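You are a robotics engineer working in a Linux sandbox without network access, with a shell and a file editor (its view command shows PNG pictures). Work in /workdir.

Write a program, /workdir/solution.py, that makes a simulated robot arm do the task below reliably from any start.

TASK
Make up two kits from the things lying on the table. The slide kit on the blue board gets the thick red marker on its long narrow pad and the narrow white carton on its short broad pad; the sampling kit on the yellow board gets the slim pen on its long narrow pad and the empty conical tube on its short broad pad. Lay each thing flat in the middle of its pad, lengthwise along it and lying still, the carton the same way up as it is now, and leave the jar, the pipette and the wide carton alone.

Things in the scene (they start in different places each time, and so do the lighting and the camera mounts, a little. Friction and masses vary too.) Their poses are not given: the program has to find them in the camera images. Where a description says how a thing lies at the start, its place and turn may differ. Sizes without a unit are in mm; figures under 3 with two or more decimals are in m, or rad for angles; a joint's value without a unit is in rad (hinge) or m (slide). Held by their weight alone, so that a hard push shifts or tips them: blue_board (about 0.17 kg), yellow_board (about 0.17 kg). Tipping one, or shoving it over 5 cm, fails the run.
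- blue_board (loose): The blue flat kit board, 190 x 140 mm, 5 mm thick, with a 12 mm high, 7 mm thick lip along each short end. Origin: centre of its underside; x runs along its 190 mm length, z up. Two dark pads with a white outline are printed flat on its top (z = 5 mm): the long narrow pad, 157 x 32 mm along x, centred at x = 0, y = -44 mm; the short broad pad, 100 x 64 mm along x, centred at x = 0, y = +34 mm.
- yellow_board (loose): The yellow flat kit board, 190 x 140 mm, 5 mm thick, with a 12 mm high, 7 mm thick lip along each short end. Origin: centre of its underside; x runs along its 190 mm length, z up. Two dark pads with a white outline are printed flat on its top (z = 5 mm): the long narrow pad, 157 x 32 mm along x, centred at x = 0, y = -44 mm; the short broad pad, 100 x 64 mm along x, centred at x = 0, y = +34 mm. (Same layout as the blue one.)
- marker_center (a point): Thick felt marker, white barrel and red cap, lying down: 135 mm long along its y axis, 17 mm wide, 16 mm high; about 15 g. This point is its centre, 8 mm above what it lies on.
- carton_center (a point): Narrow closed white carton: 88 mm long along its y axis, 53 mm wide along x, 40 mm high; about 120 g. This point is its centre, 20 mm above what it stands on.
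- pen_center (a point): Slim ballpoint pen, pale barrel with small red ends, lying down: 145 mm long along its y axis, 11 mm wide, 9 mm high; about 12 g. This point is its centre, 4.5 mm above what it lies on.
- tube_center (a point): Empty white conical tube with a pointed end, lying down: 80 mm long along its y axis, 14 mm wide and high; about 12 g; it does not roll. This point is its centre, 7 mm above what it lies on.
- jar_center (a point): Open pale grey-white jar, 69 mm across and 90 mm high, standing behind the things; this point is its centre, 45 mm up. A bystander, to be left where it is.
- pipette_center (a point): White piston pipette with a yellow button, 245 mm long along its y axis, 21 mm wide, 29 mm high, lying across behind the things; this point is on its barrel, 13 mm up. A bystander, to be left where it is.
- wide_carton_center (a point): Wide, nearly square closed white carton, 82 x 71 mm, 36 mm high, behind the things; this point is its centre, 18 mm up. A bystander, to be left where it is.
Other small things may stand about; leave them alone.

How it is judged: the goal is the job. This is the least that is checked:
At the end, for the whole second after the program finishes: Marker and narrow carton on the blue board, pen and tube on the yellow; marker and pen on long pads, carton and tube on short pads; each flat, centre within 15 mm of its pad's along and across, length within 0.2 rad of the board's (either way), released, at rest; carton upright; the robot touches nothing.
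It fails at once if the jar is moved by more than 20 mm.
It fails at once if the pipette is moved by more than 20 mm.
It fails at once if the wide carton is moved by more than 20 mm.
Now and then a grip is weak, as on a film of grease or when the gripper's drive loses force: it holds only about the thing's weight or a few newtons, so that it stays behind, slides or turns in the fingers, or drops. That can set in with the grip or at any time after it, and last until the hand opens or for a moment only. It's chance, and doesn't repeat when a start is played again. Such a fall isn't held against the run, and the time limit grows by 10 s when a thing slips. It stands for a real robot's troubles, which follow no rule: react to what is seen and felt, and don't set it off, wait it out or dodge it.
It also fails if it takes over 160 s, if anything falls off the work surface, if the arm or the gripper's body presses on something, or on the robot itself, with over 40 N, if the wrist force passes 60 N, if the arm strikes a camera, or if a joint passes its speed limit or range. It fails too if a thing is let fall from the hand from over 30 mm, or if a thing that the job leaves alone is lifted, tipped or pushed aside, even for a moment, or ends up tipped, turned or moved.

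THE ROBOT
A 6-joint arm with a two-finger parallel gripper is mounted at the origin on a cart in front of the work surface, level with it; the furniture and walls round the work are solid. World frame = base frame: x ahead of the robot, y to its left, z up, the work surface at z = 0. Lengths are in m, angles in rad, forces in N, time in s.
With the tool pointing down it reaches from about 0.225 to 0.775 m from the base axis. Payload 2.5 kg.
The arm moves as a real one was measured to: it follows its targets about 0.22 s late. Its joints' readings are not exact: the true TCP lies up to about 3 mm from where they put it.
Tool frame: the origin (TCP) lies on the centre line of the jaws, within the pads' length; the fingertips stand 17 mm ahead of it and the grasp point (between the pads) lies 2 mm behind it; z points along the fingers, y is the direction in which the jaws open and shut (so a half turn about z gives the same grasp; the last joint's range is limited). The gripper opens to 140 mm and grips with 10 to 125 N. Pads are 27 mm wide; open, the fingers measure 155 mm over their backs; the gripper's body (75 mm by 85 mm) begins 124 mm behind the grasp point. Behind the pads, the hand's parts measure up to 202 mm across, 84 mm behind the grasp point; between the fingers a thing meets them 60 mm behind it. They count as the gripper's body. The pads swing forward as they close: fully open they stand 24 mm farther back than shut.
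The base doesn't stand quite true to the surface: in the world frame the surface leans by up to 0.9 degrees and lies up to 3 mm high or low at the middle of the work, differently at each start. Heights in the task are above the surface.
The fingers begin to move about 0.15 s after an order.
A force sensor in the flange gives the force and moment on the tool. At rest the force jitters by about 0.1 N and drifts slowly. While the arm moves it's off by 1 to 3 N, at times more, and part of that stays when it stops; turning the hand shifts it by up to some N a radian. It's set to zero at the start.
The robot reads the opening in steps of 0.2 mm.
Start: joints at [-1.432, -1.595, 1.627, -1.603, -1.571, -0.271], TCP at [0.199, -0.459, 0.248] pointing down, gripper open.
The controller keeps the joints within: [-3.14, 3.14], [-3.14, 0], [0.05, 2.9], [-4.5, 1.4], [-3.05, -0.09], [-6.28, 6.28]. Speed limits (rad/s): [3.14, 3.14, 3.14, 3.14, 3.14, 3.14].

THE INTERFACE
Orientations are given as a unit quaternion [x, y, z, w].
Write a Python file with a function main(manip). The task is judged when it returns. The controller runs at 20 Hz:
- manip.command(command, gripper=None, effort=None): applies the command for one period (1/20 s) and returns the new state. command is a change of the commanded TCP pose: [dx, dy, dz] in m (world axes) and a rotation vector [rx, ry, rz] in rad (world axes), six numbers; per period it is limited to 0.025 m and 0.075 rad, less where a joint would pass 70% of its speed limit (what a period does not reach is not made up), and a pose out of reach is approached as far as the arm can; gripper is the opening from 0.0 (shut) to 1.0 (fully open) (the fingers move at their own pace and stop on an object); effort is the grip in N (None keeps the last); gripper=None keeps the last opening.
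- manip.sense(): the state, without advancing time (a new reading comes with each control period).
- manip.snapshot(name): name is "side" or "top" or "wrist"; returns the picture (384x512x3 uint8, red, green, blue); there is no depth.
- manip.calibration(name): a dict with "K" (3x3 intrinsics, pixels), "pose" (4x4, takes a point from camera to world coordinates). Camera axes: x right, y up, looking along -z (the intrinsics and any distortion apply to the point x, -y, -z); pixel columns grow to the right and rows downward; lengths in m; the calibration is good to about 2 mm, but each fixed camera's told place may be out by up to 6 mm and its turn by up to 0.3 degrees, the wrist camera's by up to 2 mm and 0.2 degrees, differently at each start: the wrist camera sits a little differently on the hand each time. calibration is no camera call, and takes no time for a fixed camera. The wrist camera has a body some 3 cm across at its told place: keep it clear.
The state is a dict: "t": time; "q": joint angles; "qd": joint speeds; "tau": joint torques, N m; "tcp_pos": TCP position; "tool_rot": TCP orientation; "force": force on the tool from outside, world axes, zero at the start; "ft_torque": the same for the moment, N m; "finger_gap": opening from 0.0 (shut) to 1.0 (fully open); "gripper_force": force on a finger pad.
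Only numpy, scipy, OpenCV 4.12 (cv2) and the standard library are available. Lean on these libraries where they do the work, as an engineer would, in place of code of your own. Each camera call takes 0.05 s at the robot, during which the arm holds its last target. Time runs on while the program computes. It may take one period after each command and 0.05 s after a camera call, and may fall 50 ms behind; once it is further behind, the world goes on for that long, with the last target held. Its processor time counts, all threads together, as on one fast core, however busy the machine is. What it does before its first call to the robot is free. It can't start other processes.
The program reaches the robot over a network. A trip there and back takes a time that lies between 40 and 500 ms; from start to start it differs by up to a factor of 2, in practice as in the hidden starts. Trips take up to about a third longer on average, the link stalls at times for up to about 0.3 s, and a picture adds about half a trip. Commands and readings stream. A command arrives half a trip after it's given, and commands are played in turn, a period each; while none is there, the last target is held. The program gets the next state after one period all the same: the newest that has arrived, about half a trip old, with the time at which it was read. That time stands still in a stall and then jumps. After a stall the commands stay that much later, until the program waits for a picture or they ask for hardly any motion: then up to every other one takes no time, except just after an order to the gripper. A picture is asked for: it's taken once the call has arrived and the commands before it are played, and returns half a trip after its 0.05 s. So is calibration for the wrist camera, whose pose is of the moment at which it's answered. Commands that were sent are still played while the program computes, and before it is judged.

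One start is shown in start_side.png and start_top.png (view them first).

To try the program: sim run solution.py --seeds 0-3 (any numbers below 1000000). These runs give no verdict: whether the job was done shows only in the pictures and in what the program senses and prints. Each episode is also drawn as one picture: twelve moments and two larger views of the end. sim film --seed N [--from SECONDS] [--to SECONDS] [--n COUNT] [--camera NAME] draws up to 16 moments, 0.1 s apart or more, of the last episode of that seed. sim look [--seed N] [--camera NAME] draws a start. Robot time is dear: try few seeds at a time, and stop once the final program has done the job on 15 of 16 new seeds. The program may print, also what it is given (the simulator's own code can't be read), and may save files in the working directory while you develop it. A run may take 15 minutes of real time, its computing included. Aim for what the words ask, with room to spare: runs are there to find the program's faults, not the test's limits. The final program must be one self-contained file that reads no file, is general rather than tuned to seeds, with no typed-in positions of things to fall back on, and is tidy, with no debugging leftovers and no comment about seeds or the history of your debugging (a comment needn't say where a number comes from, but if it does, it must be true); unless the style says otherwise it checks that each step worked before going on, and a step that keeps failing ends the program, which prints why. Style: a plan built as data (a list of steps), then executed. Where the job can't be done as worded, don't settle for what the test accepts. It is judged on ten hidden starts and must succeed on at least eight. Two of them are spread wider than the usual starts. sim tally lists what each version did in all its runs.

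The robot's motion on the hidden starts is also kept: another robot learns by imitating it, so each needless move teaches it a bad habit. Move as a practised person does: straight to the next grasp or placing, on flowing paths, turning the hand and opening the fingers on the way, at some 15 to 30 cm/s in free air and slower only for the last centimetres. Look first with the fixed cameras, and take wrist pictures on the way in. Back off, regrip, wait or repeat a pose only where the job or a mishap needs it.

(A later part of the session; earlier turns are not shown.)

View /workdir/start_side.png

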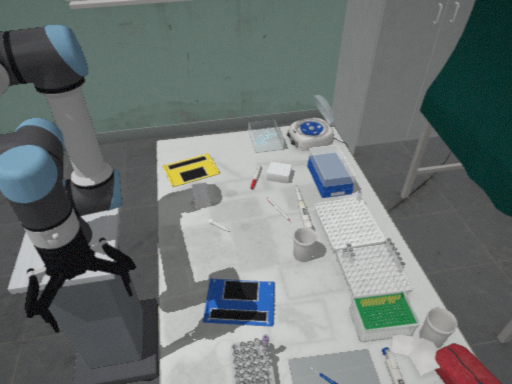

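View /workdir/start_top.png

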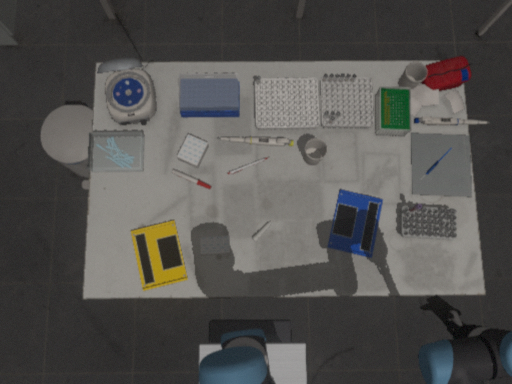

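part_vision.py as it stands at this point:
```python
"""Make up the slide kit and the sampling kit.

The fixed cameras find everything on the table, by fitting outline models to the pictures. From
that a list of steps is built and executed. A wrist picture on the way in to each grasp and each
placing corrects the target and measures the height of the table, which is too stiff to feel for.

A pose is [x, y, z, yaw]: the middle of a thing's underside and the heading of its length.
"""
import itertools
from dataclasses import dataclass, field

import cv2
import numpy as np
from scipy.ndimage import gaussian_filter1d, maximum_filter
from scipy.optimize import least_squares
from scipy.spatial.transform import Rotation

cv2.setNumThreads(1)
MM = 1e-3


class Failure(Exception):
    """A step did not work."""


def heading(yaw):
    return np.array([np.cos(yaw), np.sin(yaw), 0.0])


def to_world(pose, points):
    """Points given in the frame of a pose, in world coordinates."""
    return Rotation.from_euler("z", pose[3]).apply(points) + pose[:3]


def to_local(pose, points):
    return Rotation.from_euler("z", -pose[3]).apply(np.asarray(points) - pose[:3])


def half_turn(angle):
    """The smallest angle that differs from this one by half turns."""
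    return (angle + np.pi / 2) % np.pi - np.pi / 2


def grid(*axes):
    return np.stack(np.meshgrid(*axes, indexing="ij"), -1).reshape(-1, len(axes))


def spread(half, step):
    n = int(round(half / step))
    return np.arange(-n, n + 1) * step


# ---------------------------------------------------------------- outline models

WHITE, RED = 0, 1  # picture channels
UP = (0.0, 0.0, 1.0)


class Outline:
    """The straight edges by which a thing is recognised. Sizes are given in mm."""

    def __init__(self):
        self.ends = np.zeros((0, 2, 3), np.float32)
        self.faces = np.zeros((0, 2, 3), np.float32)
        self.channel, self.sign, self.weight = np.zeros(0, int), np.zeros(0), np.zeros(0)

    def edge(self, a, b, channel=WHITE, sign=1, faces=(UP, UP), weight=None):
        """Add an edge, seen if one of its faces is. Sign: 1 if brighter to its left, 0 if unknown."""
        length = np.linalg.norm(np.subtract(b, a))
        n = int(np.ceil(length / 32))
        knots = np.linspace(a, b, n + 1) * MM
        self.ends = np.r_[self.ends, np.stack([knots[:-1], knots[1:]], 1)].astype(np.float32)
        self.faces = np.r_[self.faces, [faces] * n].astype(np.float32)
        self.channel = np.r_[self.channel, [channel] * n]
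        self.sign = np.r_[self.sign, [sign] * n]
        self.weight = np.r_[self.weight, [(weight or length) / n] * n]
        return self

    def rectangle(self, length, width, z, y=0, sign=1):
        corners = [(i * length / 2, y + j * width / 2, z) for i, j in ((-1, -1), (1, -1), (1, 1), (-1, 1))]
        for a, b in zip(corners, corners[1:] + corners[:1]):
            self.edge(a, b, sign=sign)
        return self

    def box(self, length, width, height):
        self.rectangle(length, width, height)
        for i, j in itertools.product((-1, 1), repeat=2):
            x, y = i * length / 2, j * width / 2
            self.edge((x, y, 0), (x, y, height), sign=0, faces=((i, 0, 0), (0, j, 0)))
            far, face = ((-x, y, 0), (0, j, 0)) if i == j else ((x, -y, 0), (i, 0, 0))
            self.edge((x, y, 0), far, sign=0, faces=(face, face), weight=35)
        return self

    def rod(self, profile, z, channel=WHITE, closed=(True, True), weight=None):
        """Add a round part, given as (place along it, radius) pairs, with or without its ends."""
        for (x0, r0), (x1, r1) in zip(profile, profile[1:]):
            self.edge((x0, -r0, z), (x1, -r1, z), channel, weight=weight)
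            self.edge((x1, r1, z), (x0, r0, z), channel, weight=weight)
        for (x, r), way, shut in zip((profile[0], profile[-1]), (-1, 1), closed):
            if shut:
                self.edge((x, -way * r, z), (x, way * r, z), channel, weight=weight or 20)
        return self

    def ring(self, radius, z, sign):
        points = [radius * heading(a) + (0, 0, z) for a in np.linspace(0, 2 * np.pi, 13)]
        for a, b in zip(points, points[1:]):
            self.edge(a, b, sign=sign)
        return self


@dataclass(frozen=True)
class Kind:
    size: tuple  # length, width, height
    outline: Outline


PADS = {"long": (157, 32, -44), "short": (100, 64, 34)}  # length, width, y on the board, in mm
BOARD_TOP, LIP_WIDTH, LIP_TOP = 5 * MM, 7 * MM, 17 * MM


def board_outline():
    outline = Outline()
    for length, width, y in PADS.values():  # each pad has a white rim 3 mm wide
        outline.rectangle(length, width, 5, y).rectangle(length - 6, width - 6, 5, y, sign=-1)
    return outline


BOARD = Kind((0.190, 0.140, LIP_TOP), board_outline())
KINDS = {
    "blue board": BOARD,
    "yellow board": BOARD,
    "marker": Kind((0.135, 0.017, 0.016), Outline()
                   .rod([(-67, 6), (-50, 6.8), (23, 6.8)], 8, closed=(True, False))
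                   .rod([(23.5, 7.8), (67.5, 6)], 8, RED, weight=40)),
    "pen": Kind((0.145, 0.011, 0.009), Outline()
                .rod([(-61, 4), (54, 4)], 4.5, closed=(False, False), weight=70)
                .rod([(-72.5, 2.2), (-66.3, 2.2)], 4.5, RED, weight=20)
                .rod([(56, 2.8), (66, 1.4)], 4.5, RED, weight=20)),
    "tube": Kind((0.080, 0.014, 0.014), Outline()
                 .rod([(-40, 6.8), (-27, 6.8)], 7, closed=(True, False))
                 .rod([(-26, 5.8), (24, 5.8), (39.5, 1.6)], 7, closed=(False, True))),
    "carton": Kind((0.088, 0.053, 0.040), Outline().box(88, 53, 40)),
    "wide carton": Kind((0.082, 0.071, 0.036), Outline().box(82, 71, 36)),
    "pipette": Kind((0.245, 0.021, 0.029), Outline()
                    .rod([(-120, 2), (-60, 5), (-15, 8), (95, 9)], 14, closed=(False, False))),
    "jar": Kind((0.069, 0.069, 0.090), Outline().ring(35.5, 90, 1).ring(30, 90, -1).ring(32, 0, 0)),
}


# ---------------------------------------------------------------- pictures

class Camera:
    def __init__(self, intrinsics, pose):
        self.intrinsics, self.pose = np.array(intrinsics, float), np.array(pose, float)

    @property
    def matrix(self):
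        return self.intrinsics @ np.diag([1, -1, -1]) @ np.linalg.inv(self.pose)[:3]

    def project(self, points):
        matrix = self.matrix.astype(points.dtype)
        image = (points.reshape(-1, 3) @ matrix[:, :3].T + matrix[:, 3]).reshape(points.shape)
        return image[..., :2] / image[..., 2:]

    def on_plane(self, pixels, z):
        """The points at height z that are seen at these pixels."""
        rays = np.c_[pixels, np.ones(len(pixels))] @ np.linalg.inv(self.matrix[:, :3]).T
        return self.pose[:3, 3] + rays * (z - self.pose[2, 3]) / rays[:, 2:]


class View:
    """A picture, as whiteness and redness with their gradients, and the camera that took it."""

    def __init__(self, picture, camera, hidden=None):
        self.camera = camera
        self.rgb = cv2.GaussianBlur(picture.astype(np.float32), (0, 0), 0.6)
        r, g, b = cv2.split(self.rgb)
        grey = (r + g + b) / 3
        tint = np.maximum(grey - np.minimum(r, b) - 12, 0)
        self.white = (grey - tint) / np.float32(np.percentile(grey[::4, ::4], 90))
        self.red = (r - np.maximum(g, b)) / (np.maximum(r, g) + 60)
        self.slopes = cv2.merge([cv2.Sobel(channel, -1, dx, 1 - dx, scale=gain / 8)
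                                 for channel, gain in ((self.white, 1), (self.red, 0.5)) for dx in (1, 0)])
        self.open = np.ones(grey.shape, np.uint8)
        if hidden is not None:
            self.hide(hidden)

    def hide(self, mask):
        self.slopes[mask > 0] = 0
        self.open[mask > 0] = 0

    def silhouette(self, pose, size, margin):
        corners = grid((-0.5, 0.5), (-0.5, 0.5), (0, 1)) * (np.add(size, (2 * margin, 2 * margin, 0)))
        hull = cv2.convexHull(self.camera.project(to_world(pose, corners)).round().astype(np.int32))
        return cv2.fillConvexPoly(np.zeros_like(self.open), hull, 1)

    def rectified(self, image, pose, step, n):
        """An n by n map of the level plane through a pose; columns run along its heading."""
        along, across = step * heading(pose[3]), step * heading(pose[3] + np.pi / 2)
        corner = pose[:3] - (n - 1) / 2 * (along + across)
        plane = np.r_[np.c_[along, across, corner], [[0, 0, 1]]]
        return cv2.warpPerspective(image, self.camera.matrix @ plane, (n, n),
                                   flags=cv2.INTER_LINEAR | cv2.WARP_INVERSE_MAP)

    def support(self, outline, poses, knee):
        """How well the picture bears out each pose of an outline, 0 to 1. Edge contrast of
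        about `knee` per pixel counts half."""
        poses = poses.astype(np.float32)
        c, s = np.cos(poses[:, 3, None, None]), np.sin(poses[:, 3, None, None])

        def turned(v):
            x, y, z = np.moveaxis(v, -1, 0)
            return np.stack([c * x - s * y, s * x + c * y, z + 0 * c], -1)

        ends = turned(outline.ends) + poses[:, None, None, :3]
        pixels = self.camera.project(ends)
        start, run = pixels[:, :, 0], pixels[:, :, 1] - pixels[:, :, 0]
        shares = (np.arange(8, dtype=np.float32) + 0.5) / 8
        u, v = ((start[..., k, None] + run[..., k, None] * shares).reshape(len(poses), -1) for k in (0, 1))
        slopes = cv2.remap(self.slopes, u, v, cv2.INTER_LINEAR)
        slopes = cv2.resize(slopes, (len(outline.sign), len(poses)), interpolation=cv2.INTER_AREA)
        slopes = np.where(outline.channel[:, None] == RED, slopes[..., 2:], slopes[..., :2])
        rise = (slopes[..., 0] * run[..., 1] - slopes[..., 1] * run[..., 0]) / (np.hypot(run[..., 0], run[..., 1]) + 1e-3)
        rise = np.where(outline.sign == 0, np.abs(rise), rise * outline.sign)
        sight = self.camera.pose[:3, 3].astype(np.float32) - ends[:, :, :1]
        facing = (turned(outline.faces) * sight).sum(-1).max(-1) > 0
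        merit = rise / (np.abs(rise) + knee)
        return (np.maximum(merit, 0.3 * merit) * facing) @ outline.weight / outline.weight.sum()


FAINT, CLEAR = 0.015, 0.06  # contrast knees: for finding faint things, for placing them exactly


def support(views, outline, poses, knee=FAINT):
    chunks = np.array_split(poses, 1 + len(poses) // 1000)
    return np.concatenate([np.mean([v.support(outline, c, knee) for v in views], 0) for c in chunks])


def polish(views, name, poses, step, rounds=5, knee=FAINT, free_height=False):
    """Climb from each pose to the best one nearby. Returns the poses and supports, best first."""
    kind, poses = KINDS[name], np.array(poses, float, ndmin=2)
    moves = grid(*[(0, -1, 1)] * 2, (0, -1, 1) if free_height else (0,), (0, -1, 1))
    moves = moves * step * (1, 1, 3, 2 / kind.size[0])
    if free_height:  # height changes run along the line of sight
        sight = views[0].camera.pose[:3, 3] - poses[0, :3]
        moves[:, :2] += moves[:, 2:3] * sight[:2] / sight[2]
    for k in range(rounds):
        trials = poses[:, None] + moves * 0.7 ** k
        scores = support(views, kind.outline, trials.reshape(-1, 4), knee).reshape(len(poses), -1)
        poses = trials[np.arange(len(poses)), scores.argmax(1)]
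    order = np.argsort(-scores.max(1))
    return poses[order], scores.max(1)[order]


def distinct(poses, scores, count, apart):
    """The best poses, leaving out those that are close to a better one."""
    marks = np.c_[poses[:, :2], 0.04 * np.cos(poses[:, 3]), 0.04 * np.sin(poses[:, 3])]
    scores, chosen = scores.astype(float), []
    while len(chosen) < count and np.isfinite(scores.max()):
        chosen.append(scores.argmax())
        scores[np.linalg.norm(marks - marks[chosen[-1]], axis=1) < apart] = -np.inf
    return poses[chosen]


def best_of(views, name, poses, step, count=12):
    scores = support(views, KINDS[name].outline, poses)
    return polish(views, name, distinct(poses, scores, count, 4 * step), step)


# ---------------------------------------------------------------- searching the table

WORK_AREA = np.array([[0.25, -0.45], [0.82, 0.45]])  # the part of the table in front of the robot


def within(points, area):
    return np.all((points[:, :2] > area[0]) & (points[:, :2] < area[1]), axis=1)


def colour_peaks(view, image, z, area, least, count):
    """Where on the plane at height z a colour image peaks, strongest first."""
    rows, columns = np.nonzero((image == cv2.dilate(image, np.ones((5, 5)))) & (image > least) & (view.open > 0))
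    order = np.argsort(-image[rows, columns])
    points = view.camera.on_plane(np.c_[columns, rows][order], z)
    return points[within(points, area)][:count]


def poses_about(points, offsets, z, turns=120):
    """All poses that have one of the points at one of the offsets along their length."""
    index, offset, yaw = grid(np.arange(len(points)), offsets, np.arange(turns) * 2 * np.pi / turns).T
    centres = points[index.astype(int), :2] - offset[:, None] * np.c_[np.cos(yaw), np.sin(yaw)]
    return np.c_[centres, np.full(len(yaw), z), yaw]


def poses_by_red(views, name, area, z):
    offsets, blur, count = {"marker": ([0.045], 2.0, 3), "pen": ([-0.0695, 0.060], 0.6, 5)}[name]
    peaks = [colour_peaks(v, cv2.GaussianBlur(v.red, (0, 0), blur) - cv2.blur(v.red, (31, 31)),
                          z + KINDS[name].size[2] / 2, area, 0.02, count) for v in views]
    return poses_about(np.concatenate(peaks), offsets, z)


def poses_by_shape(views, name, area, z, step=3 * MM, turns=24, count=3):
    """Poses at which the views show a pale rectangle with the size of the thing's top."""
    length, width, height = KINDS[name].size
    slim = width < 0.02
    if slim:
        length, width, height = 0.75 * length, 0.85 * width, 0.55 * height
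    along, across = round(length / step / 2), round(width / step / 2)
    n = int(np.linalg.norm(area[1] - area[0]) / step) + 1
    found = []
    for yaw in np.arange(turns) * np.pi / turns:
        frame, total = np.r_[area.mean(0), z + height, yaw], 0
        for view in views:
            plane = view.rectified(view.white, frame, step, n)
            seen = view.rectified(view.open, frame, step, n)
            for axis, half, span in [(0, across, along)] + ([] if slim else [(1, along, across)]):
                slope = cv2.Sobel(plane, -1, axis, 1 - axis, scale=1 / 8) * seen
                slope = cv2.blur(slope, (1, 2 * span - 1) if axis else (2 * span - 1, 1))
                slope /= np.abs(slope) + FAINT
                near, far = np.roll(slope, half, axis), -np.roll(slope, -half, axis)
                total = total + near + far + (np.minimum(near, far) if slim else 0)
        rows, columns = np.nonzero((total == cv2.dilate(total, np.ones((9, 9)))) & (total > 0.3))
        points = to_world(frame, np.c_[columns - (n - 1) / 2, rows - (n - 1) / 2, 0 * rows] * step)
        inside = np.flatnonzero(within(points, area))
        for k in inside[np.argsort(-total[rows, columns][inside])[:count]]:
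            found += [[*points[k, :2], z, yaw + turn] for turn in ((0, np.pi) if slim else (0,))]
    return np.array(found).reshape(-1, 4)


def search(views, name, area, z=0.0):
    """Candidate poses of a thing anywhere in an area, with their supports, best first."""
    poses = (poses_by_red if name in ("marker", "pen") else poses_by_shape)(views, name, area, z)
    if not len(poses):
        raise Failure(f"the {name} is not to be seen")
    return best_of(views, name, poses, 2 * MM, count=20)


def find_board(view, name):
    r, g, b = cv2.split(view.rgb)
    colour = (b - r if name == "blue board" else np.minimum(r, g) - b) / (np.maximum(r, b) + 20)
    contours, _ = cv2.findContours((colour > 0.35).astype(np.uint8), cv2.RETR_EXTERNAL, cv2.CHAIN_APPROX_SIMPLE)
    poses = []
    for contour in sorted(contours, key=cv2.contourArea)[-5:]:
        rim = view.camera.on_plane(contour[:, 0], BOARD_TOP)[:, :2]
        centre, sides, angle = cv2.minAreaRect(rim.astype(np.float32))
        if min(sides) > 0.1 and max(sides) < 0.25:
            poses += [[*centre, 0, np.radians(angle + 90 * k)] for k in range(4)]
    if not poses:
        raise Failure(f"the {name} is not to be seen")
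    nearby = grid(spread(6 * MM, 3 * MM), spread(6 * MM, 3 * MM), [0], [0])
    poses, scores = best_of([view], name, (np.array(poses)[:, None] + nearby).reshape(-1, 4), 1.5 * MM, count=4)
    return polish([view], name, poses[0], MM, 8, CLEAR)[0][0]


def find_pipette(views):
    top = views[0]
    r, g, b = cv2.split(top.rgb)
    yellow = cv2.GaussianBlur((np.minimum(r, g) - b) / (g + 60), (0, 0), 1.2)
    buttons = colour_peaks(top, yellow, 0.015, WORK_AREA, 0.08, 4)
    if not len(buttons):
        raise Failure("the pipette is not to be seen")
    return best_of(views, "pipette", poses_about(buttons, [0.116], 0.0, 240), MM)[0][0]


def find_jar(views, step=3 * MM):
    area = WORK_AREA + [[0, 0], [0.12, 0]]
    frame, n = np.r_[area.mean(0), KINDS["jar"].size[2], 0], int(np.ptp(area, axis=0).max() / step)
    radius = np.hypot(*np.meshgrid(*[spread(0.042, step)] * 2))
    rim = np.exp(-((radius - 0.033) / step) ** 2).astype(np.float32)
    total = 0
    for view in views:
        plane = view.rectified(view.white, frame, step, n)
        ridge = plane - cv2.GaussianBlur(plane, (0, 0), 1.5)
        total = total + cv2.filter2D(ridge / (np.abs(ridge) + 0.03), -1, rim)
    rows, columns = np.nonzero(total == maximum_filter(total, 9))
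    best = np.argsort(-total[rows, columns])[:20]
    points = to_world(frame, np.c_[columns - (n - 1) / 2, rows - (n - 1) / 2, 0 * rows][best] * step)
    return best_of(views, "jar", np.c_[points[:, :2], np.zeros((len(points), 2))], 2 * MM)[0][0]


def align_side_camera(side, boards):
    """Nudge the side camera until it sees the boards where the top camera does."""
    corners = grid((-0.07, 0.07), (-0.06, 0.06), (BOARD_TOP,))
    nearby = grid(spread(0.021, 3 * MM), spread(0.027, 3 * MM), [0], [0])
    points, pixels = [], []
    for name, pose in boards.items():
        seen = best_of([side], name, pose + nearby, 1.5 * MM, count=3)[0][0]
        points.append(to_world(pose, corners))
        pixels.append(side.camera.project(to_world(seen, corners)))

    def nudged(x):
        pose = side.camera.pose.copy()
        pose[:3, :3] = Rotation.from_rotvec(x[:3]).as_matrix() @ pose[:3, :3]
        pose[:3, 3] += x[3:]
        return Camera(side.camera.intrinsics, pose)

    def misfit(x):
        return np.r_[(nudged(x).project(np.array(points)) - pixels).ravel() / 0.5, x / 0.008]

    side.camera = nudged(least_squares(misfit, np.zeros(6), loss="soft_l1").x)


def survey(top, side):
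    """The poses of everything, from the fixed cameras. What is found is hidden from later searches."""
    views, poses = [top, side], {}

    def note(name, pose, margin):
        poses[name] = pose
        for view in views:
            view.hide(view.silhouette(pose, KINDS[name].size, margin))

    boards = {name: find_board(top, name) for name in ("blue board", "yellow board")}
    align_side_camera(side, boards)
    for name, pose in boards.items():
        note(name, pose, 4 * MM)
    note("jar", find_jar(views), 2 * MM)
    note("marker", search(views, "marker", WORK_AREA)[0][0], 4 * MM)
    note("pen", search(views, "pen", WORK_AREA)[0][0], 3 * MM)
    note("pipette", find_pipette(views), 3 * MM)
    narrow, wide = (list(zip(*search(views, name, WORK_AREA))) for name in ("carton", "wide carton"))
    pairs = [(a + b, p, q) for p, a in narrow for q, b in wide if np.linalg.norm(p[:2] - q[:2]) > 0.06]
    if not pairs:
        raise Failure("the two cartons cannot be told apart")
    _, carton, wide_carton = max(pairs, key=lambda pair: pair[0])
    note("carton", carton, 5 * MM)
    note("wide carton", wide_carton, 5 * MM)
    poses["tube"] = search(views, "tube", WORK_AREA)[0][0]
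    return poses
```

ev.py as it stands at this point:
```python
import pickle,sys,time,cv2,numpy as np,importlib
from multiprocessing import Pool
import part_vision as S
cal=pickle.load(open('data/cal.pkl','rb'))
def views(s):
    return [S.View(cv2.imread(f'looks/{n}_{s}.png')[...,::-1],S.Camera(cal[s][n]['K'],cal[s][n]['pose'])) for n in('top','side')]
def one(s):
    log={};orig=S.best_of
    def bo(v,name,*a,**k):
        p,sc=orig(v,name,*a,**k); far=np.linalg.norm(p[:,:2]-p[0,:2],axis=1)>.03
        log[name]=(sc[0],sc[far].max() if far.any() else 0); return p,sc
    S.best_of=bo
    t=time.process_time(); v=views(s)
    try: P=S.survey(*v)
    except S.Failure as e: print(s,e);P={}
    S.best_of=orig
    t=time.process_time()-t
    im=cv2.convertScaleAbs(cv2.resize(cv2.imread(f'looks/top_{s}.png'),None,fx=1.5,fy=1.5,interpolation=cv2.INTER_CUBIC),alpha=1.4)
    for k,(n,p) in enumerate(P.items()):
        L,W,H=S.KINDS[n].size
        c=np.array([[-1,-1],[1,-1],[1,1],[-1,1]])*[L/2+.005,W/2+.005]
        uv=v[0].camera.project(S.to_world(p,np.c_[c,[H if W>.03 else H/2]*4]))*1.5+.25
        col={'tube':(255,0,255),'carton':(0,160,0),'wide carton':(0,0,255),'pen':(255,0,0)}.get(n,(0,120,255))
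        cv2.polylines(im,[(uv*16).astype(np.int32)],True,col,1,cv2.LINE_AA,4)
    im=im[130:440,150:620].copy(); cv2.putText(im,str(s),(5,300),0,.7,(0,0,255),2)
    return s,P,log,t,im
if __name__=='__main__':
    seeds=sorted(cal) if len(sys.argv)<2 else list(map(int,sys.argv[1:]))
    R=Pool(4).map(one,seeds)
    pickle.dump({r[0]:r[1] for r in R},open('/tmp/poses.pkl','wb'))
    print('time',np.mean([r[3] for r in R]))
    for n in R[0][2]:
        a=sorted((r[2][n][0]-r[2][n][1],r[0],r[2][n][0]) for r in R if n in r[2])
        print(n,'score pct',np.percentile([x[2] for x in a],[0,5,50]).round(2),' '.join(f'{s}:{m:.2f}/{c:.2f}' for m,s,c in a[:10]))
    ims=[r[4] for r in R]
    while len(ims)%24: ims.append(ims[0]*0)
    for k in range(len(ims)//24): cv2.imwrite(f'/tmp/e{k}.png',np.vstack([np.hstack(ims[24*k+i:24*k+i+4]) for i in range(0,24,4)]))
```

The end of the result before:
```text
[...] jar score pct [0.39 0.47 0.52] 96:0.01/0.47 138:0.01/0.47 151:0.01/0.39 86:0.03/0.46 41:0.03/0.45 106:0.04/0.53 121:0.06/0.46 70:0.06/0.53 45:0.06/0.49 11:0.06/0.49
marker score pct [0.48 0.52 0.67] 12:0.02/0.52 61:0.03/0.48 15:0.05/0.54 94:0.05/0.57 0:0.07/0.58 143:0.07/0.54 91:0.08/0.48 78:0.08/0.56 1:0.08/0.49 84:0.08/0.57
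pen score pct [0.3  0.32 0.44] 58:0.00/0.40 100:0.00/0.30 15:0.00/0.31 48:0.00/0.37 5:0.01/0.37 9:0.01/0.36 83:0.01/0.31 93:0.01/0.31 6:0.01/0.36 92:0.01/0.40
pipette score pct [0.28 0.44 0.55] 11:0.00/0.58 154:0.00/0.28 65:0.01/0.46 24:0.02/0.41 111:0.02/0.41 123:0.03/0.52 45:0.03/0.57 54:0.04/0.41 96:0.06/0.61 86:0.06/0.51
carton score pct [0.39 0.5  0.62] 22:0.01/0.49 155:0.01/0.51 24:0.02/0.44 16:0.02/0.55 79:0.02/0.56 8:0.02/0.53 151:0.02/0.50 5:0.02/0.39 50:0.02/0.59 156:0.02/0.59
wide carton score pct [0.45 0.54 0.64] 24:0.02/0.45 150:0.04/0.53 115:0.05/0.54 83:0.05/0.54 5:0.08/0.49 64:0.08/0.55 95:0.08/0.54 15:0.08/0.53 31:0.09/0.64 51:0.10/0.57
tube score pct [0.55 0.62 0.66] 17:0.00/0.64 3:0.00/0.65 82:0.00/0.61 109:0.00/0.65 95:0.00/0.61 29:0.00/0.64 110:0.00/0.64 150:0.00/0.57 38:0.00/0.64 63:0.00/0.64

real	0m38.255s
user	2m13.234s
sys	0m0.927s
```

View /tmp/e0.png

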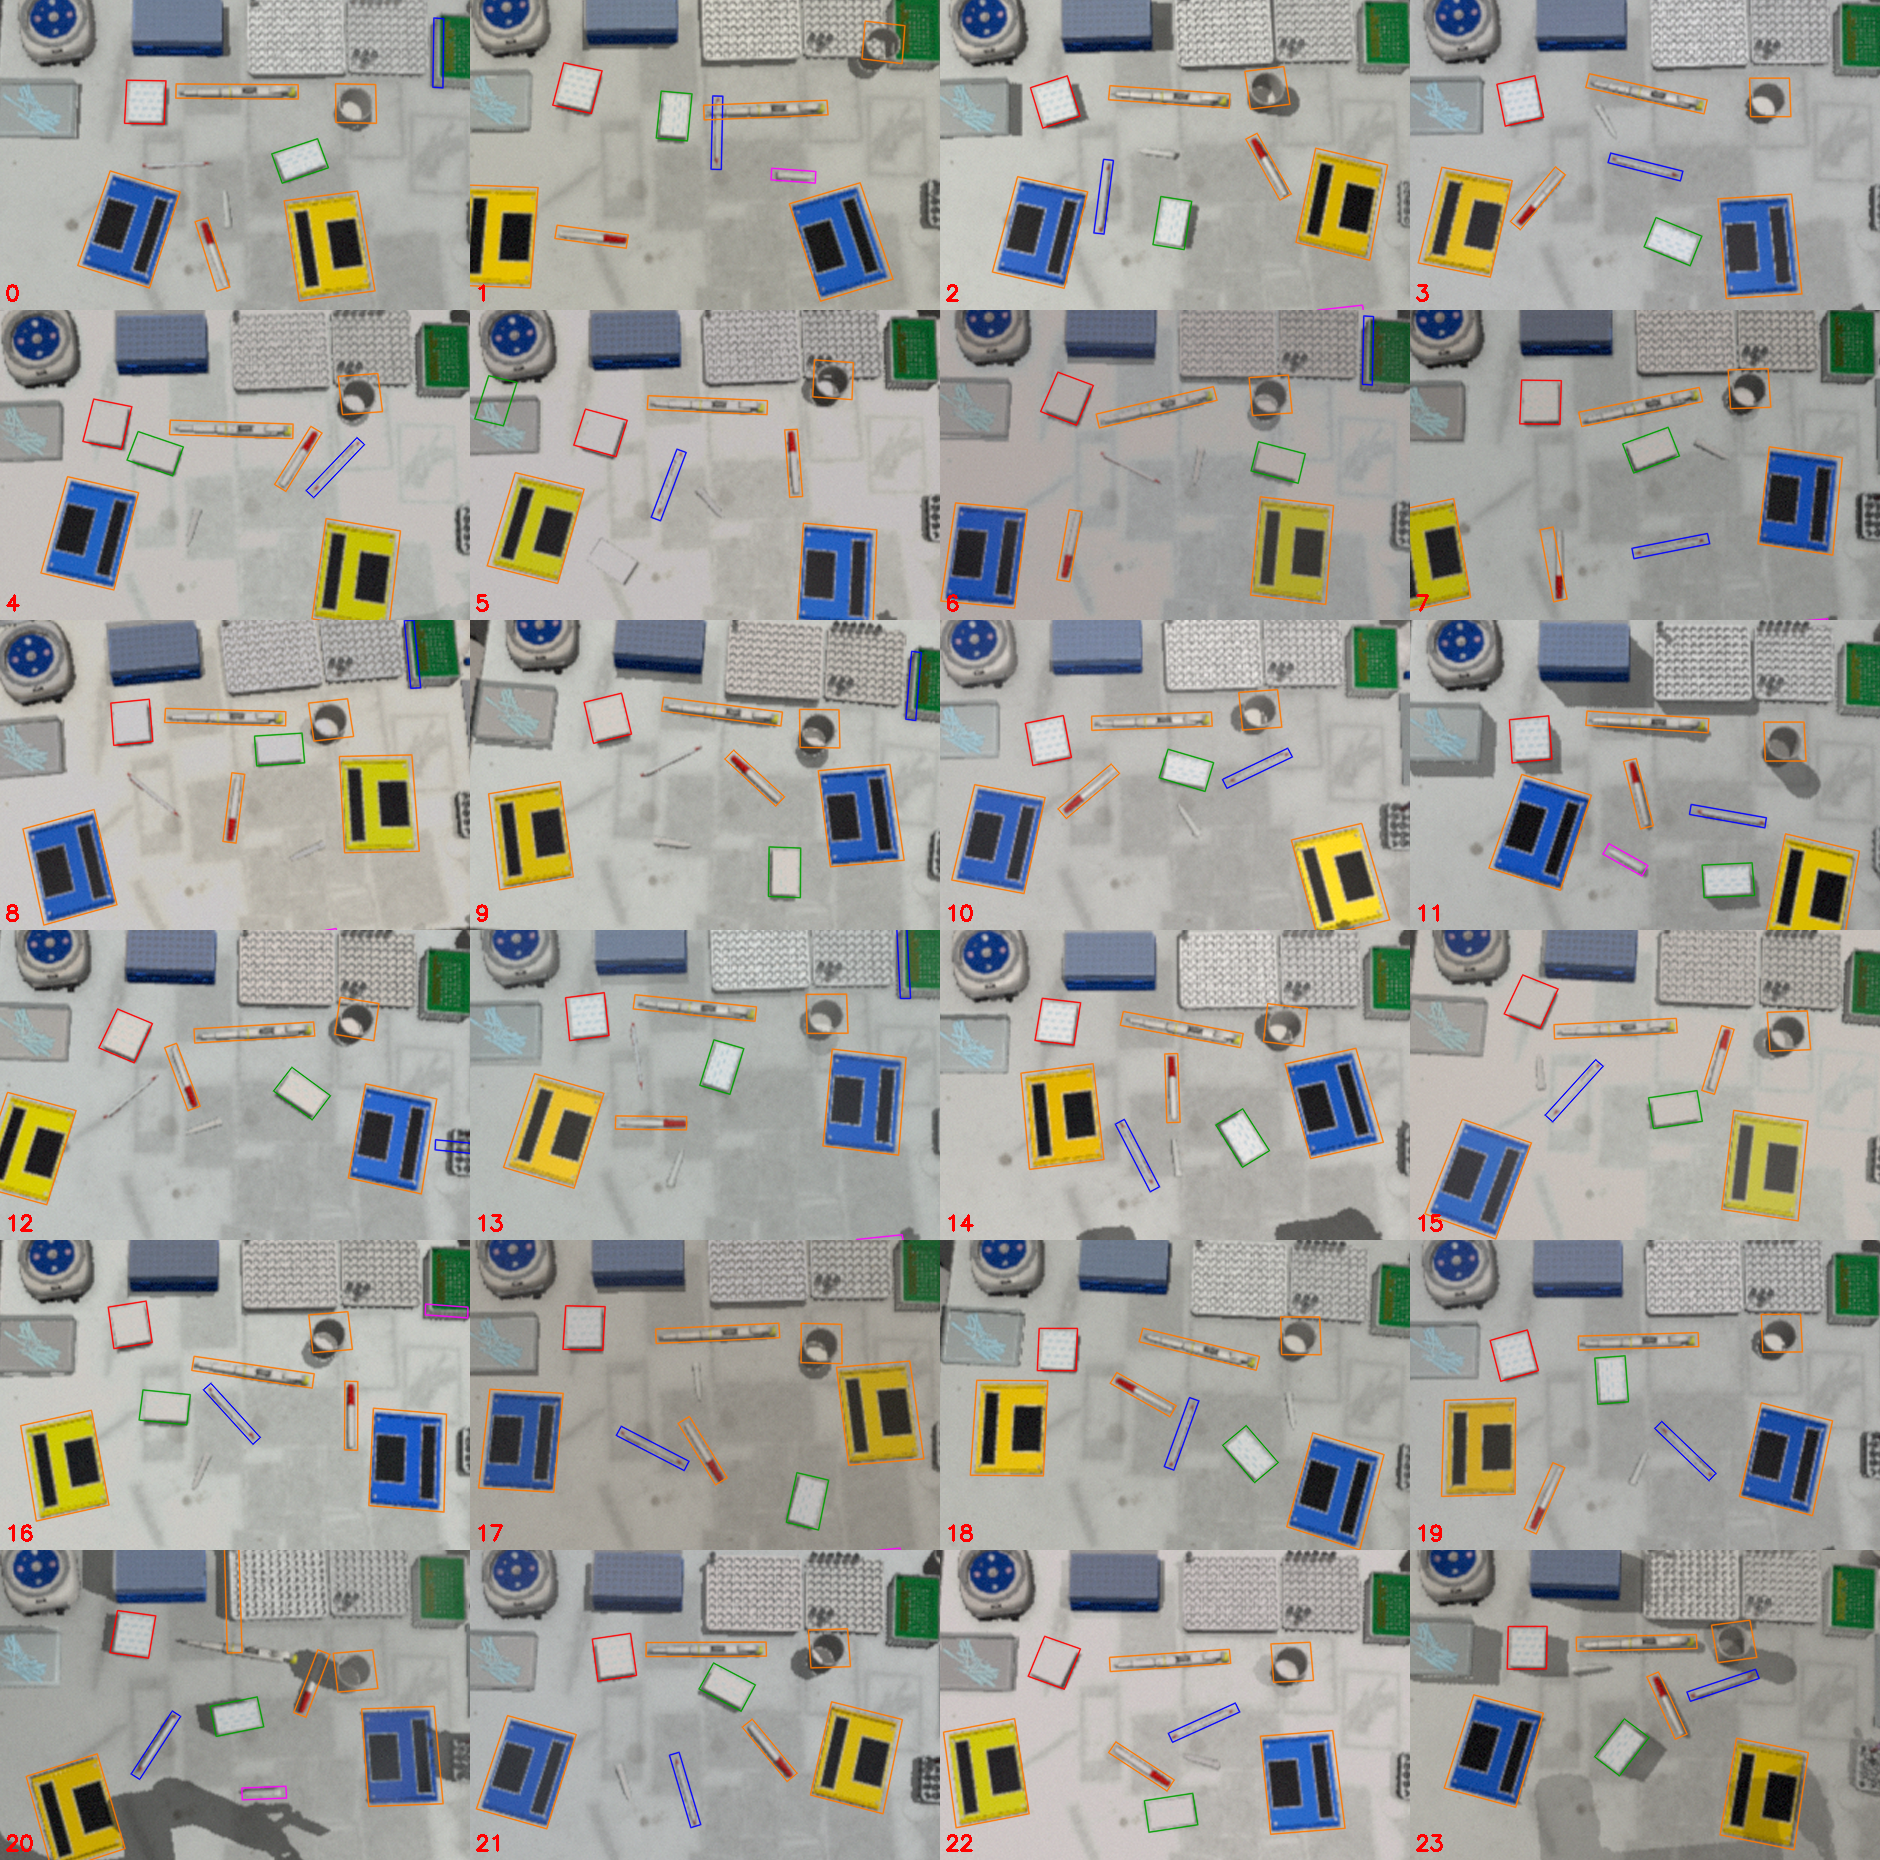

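```bash
cd /workdir; python3 - <<'E'
import re
s=open('part_vision.py').read()
s=s.replace("self.red = (r - np.maximum(g, b)) / (np.maximum(r, g) + 60)","self.red = np.maximum(r - np.maximum(g, b) + 6, 0) / (r + 60)")
s=s.replace("""WORK_AREA = np.array([[0.25, -0.45], [0.82, 0.45]])  # the part of the table in front of the robot
""","""WORK_AREA = np.array([[0.30, -0.42], [0.82, 0.42]])  # the part of the table in front of the robot
REACH = 0.76
""")
s=s.replace("""    if not len(poses):
        raise Failure(f"the {name} is not to be seen")
    return best_of(views, name, poses, 2 * MM, count=20)""","""    if name != "wide carton":
        poses = poses[within(poses, area) & (np.hypot(poses[:, 0], poses[:, 1]) < REACH)]
    if not len(poses):
        raise Failure(f"the {name} is not to be seen")
    return best_of(views, name, poses, 2 * MM, count=20)""")
s=s.replace("""        inside = np.flatnonzero(within(points, area))""","""        inside = np.flatnonzero(within(points, area) & ((np.hypot(points[:, 0], points[:, 1]) < REACH) | (name == "wide carton")))""")
open('part_vision.py','w').write(s)
E
export OMP_NUM_THREADS=1 OPENBLAS_NUM_THREADS=1; python3 ev.py; python3 -c "
import pickle,numpy as np
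P=pickle.load(open('/tmp/poses.pkl','rb'))
for n in P[0]:
    a=np.array([p[n] for p in P.values() if n in p]); print(n,np.percentile(a[:,0],[0,3,50,97,100]).round(2),np.percentile(a[:,1],[0,3,50,97,100]).round(2))"
```

View /tmp/e0.png

```text
time 0.7348318381801242
blue board score pct [0.37 0.41 0.61] 143:0.06/0.49 70:0.08/0.45 26:0.08/0.50 121:0.09/0.50 56:0.11/0.53 145:0.37/0.37 41:0.38/0.38 71:0.38/0.38 10:0.39/0.39 8:0.40/0.40
yellow board score pct [0.36 0.39 0.46] 154:0.12/0.55 22:0.36/0.36 115:0.37/0.37 142:0.37/0.37 147:0.38/0.38 39:0.38/0.38 124:0.38/0.38 106:0.38/0.38 3:0.38/0.38 12:0.39/0.39
jar score pct [0.4  0.47 0.52] 151:0.01/0.40 96:0.01/0.47 138:0.01/0.47 86:0.03/0.46 41:0.03/0.46 45:0.04/0.46 134:0.04/0.54 106:0.04/0.53 121:0.06/0.46 70:0.06/0.53
marker score pct [0.48 0.52 0.67] 12:0.02/0.52 20:0.03/0.53 61:0.03/0.48 94:0.05/0.57 65:0.07/0.53 0:0.07/0.58 143:0.07/0.54 91:0.08/0.48 1:0.08/0.49 78:0.08/0.56
pen score pct [0.25 0.3  0.44] 12:0.00/0.32 95:0.00/0.32 61:0.01/0.31 35:0.01/0.26 51:0.02/0.30 78:0.02/0.32 100:0.02/0.32 132:0.03/0.39 158:0.04/0.25 24:0.04/0.28
pipette score pct [0.28 0.41 0.55] 11:0.00/0.58 154:0.00/0.28 78:0.00/0.33 100:0.01/0.36 24:0.02/0.41 111:0.02/0.41 12:0.03/0.33 123:0.03/0.52 45:0.03/0.57 65:0.04/0.48
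carton score pct [0.4  0.5  0.62] 90:0.01/0.48 117:0.01/0.42 5:0.02/0.40 50:0.02/0.59 151:0.02/0.50 10:0.04/0.56 111:0.05/0.56 24:0.05/0.41 128:0.06/0.62 120:0.07/0.50
wide carton score pct [0.45 0.54 0.64] 24:0.03/0.45 150:0.04/0.53 115:0.05/0.54 83:0.05/0.54 64:0.08/0.55 95:0.08/0.54 15:0.08/0.53 31:0.09/0.64 114:0.10/0.51 51:0.10/0.57
tube score pct [0.44 0.45 0.53] 144:0.00/0.48 130:0.00/0.46 49:0.00/0.54 14:0.00/0.54 33:0.00/0.50 137:0.00/0.46 134:0.00/0.53 61:0.00/0.48 113:0.00/0.52 70:0.00/0.49
blue board [0.4  0.41 0.49 0.63 0.64] [-0.36 -0.35 -0.22  0.41  0.42]
yellow board [0.4  0.41 0.49 0.62 0.65] [-0.37 -0.35  0.21  0.41  0.42]
jar [0.65 0.7  0.74 0.84 0.97] [-0.38 -0.33 -0.24 -0.18  0.4 ]
marker [0.43 0.44 0.56 0.7  0.71] [-0.24 -0.2   0.    0.21  0.25]
pen [0.42 0.43 0.58 0.7  0.75] [-0.24 -0.2   0.02  0.2   0.25]
pipette [0.67 0.73 0.76 0.79 0.87] [-0.26 -0.12 -0.02  0.05  0.14]
carton [0.31 0.42 0.58 0.68 0.71] [-0.37 -0.23 -0.01  0.23  0.41]
wide carton [0.47 0.71 0.75 0.79 0.8 ] [0.16 0.18 0.22 0.26 0.27]
tube [0.29 0.29 0.45 0.67 0.74] [-0.42 -0.38 -0.1   0.14  0.21]
```

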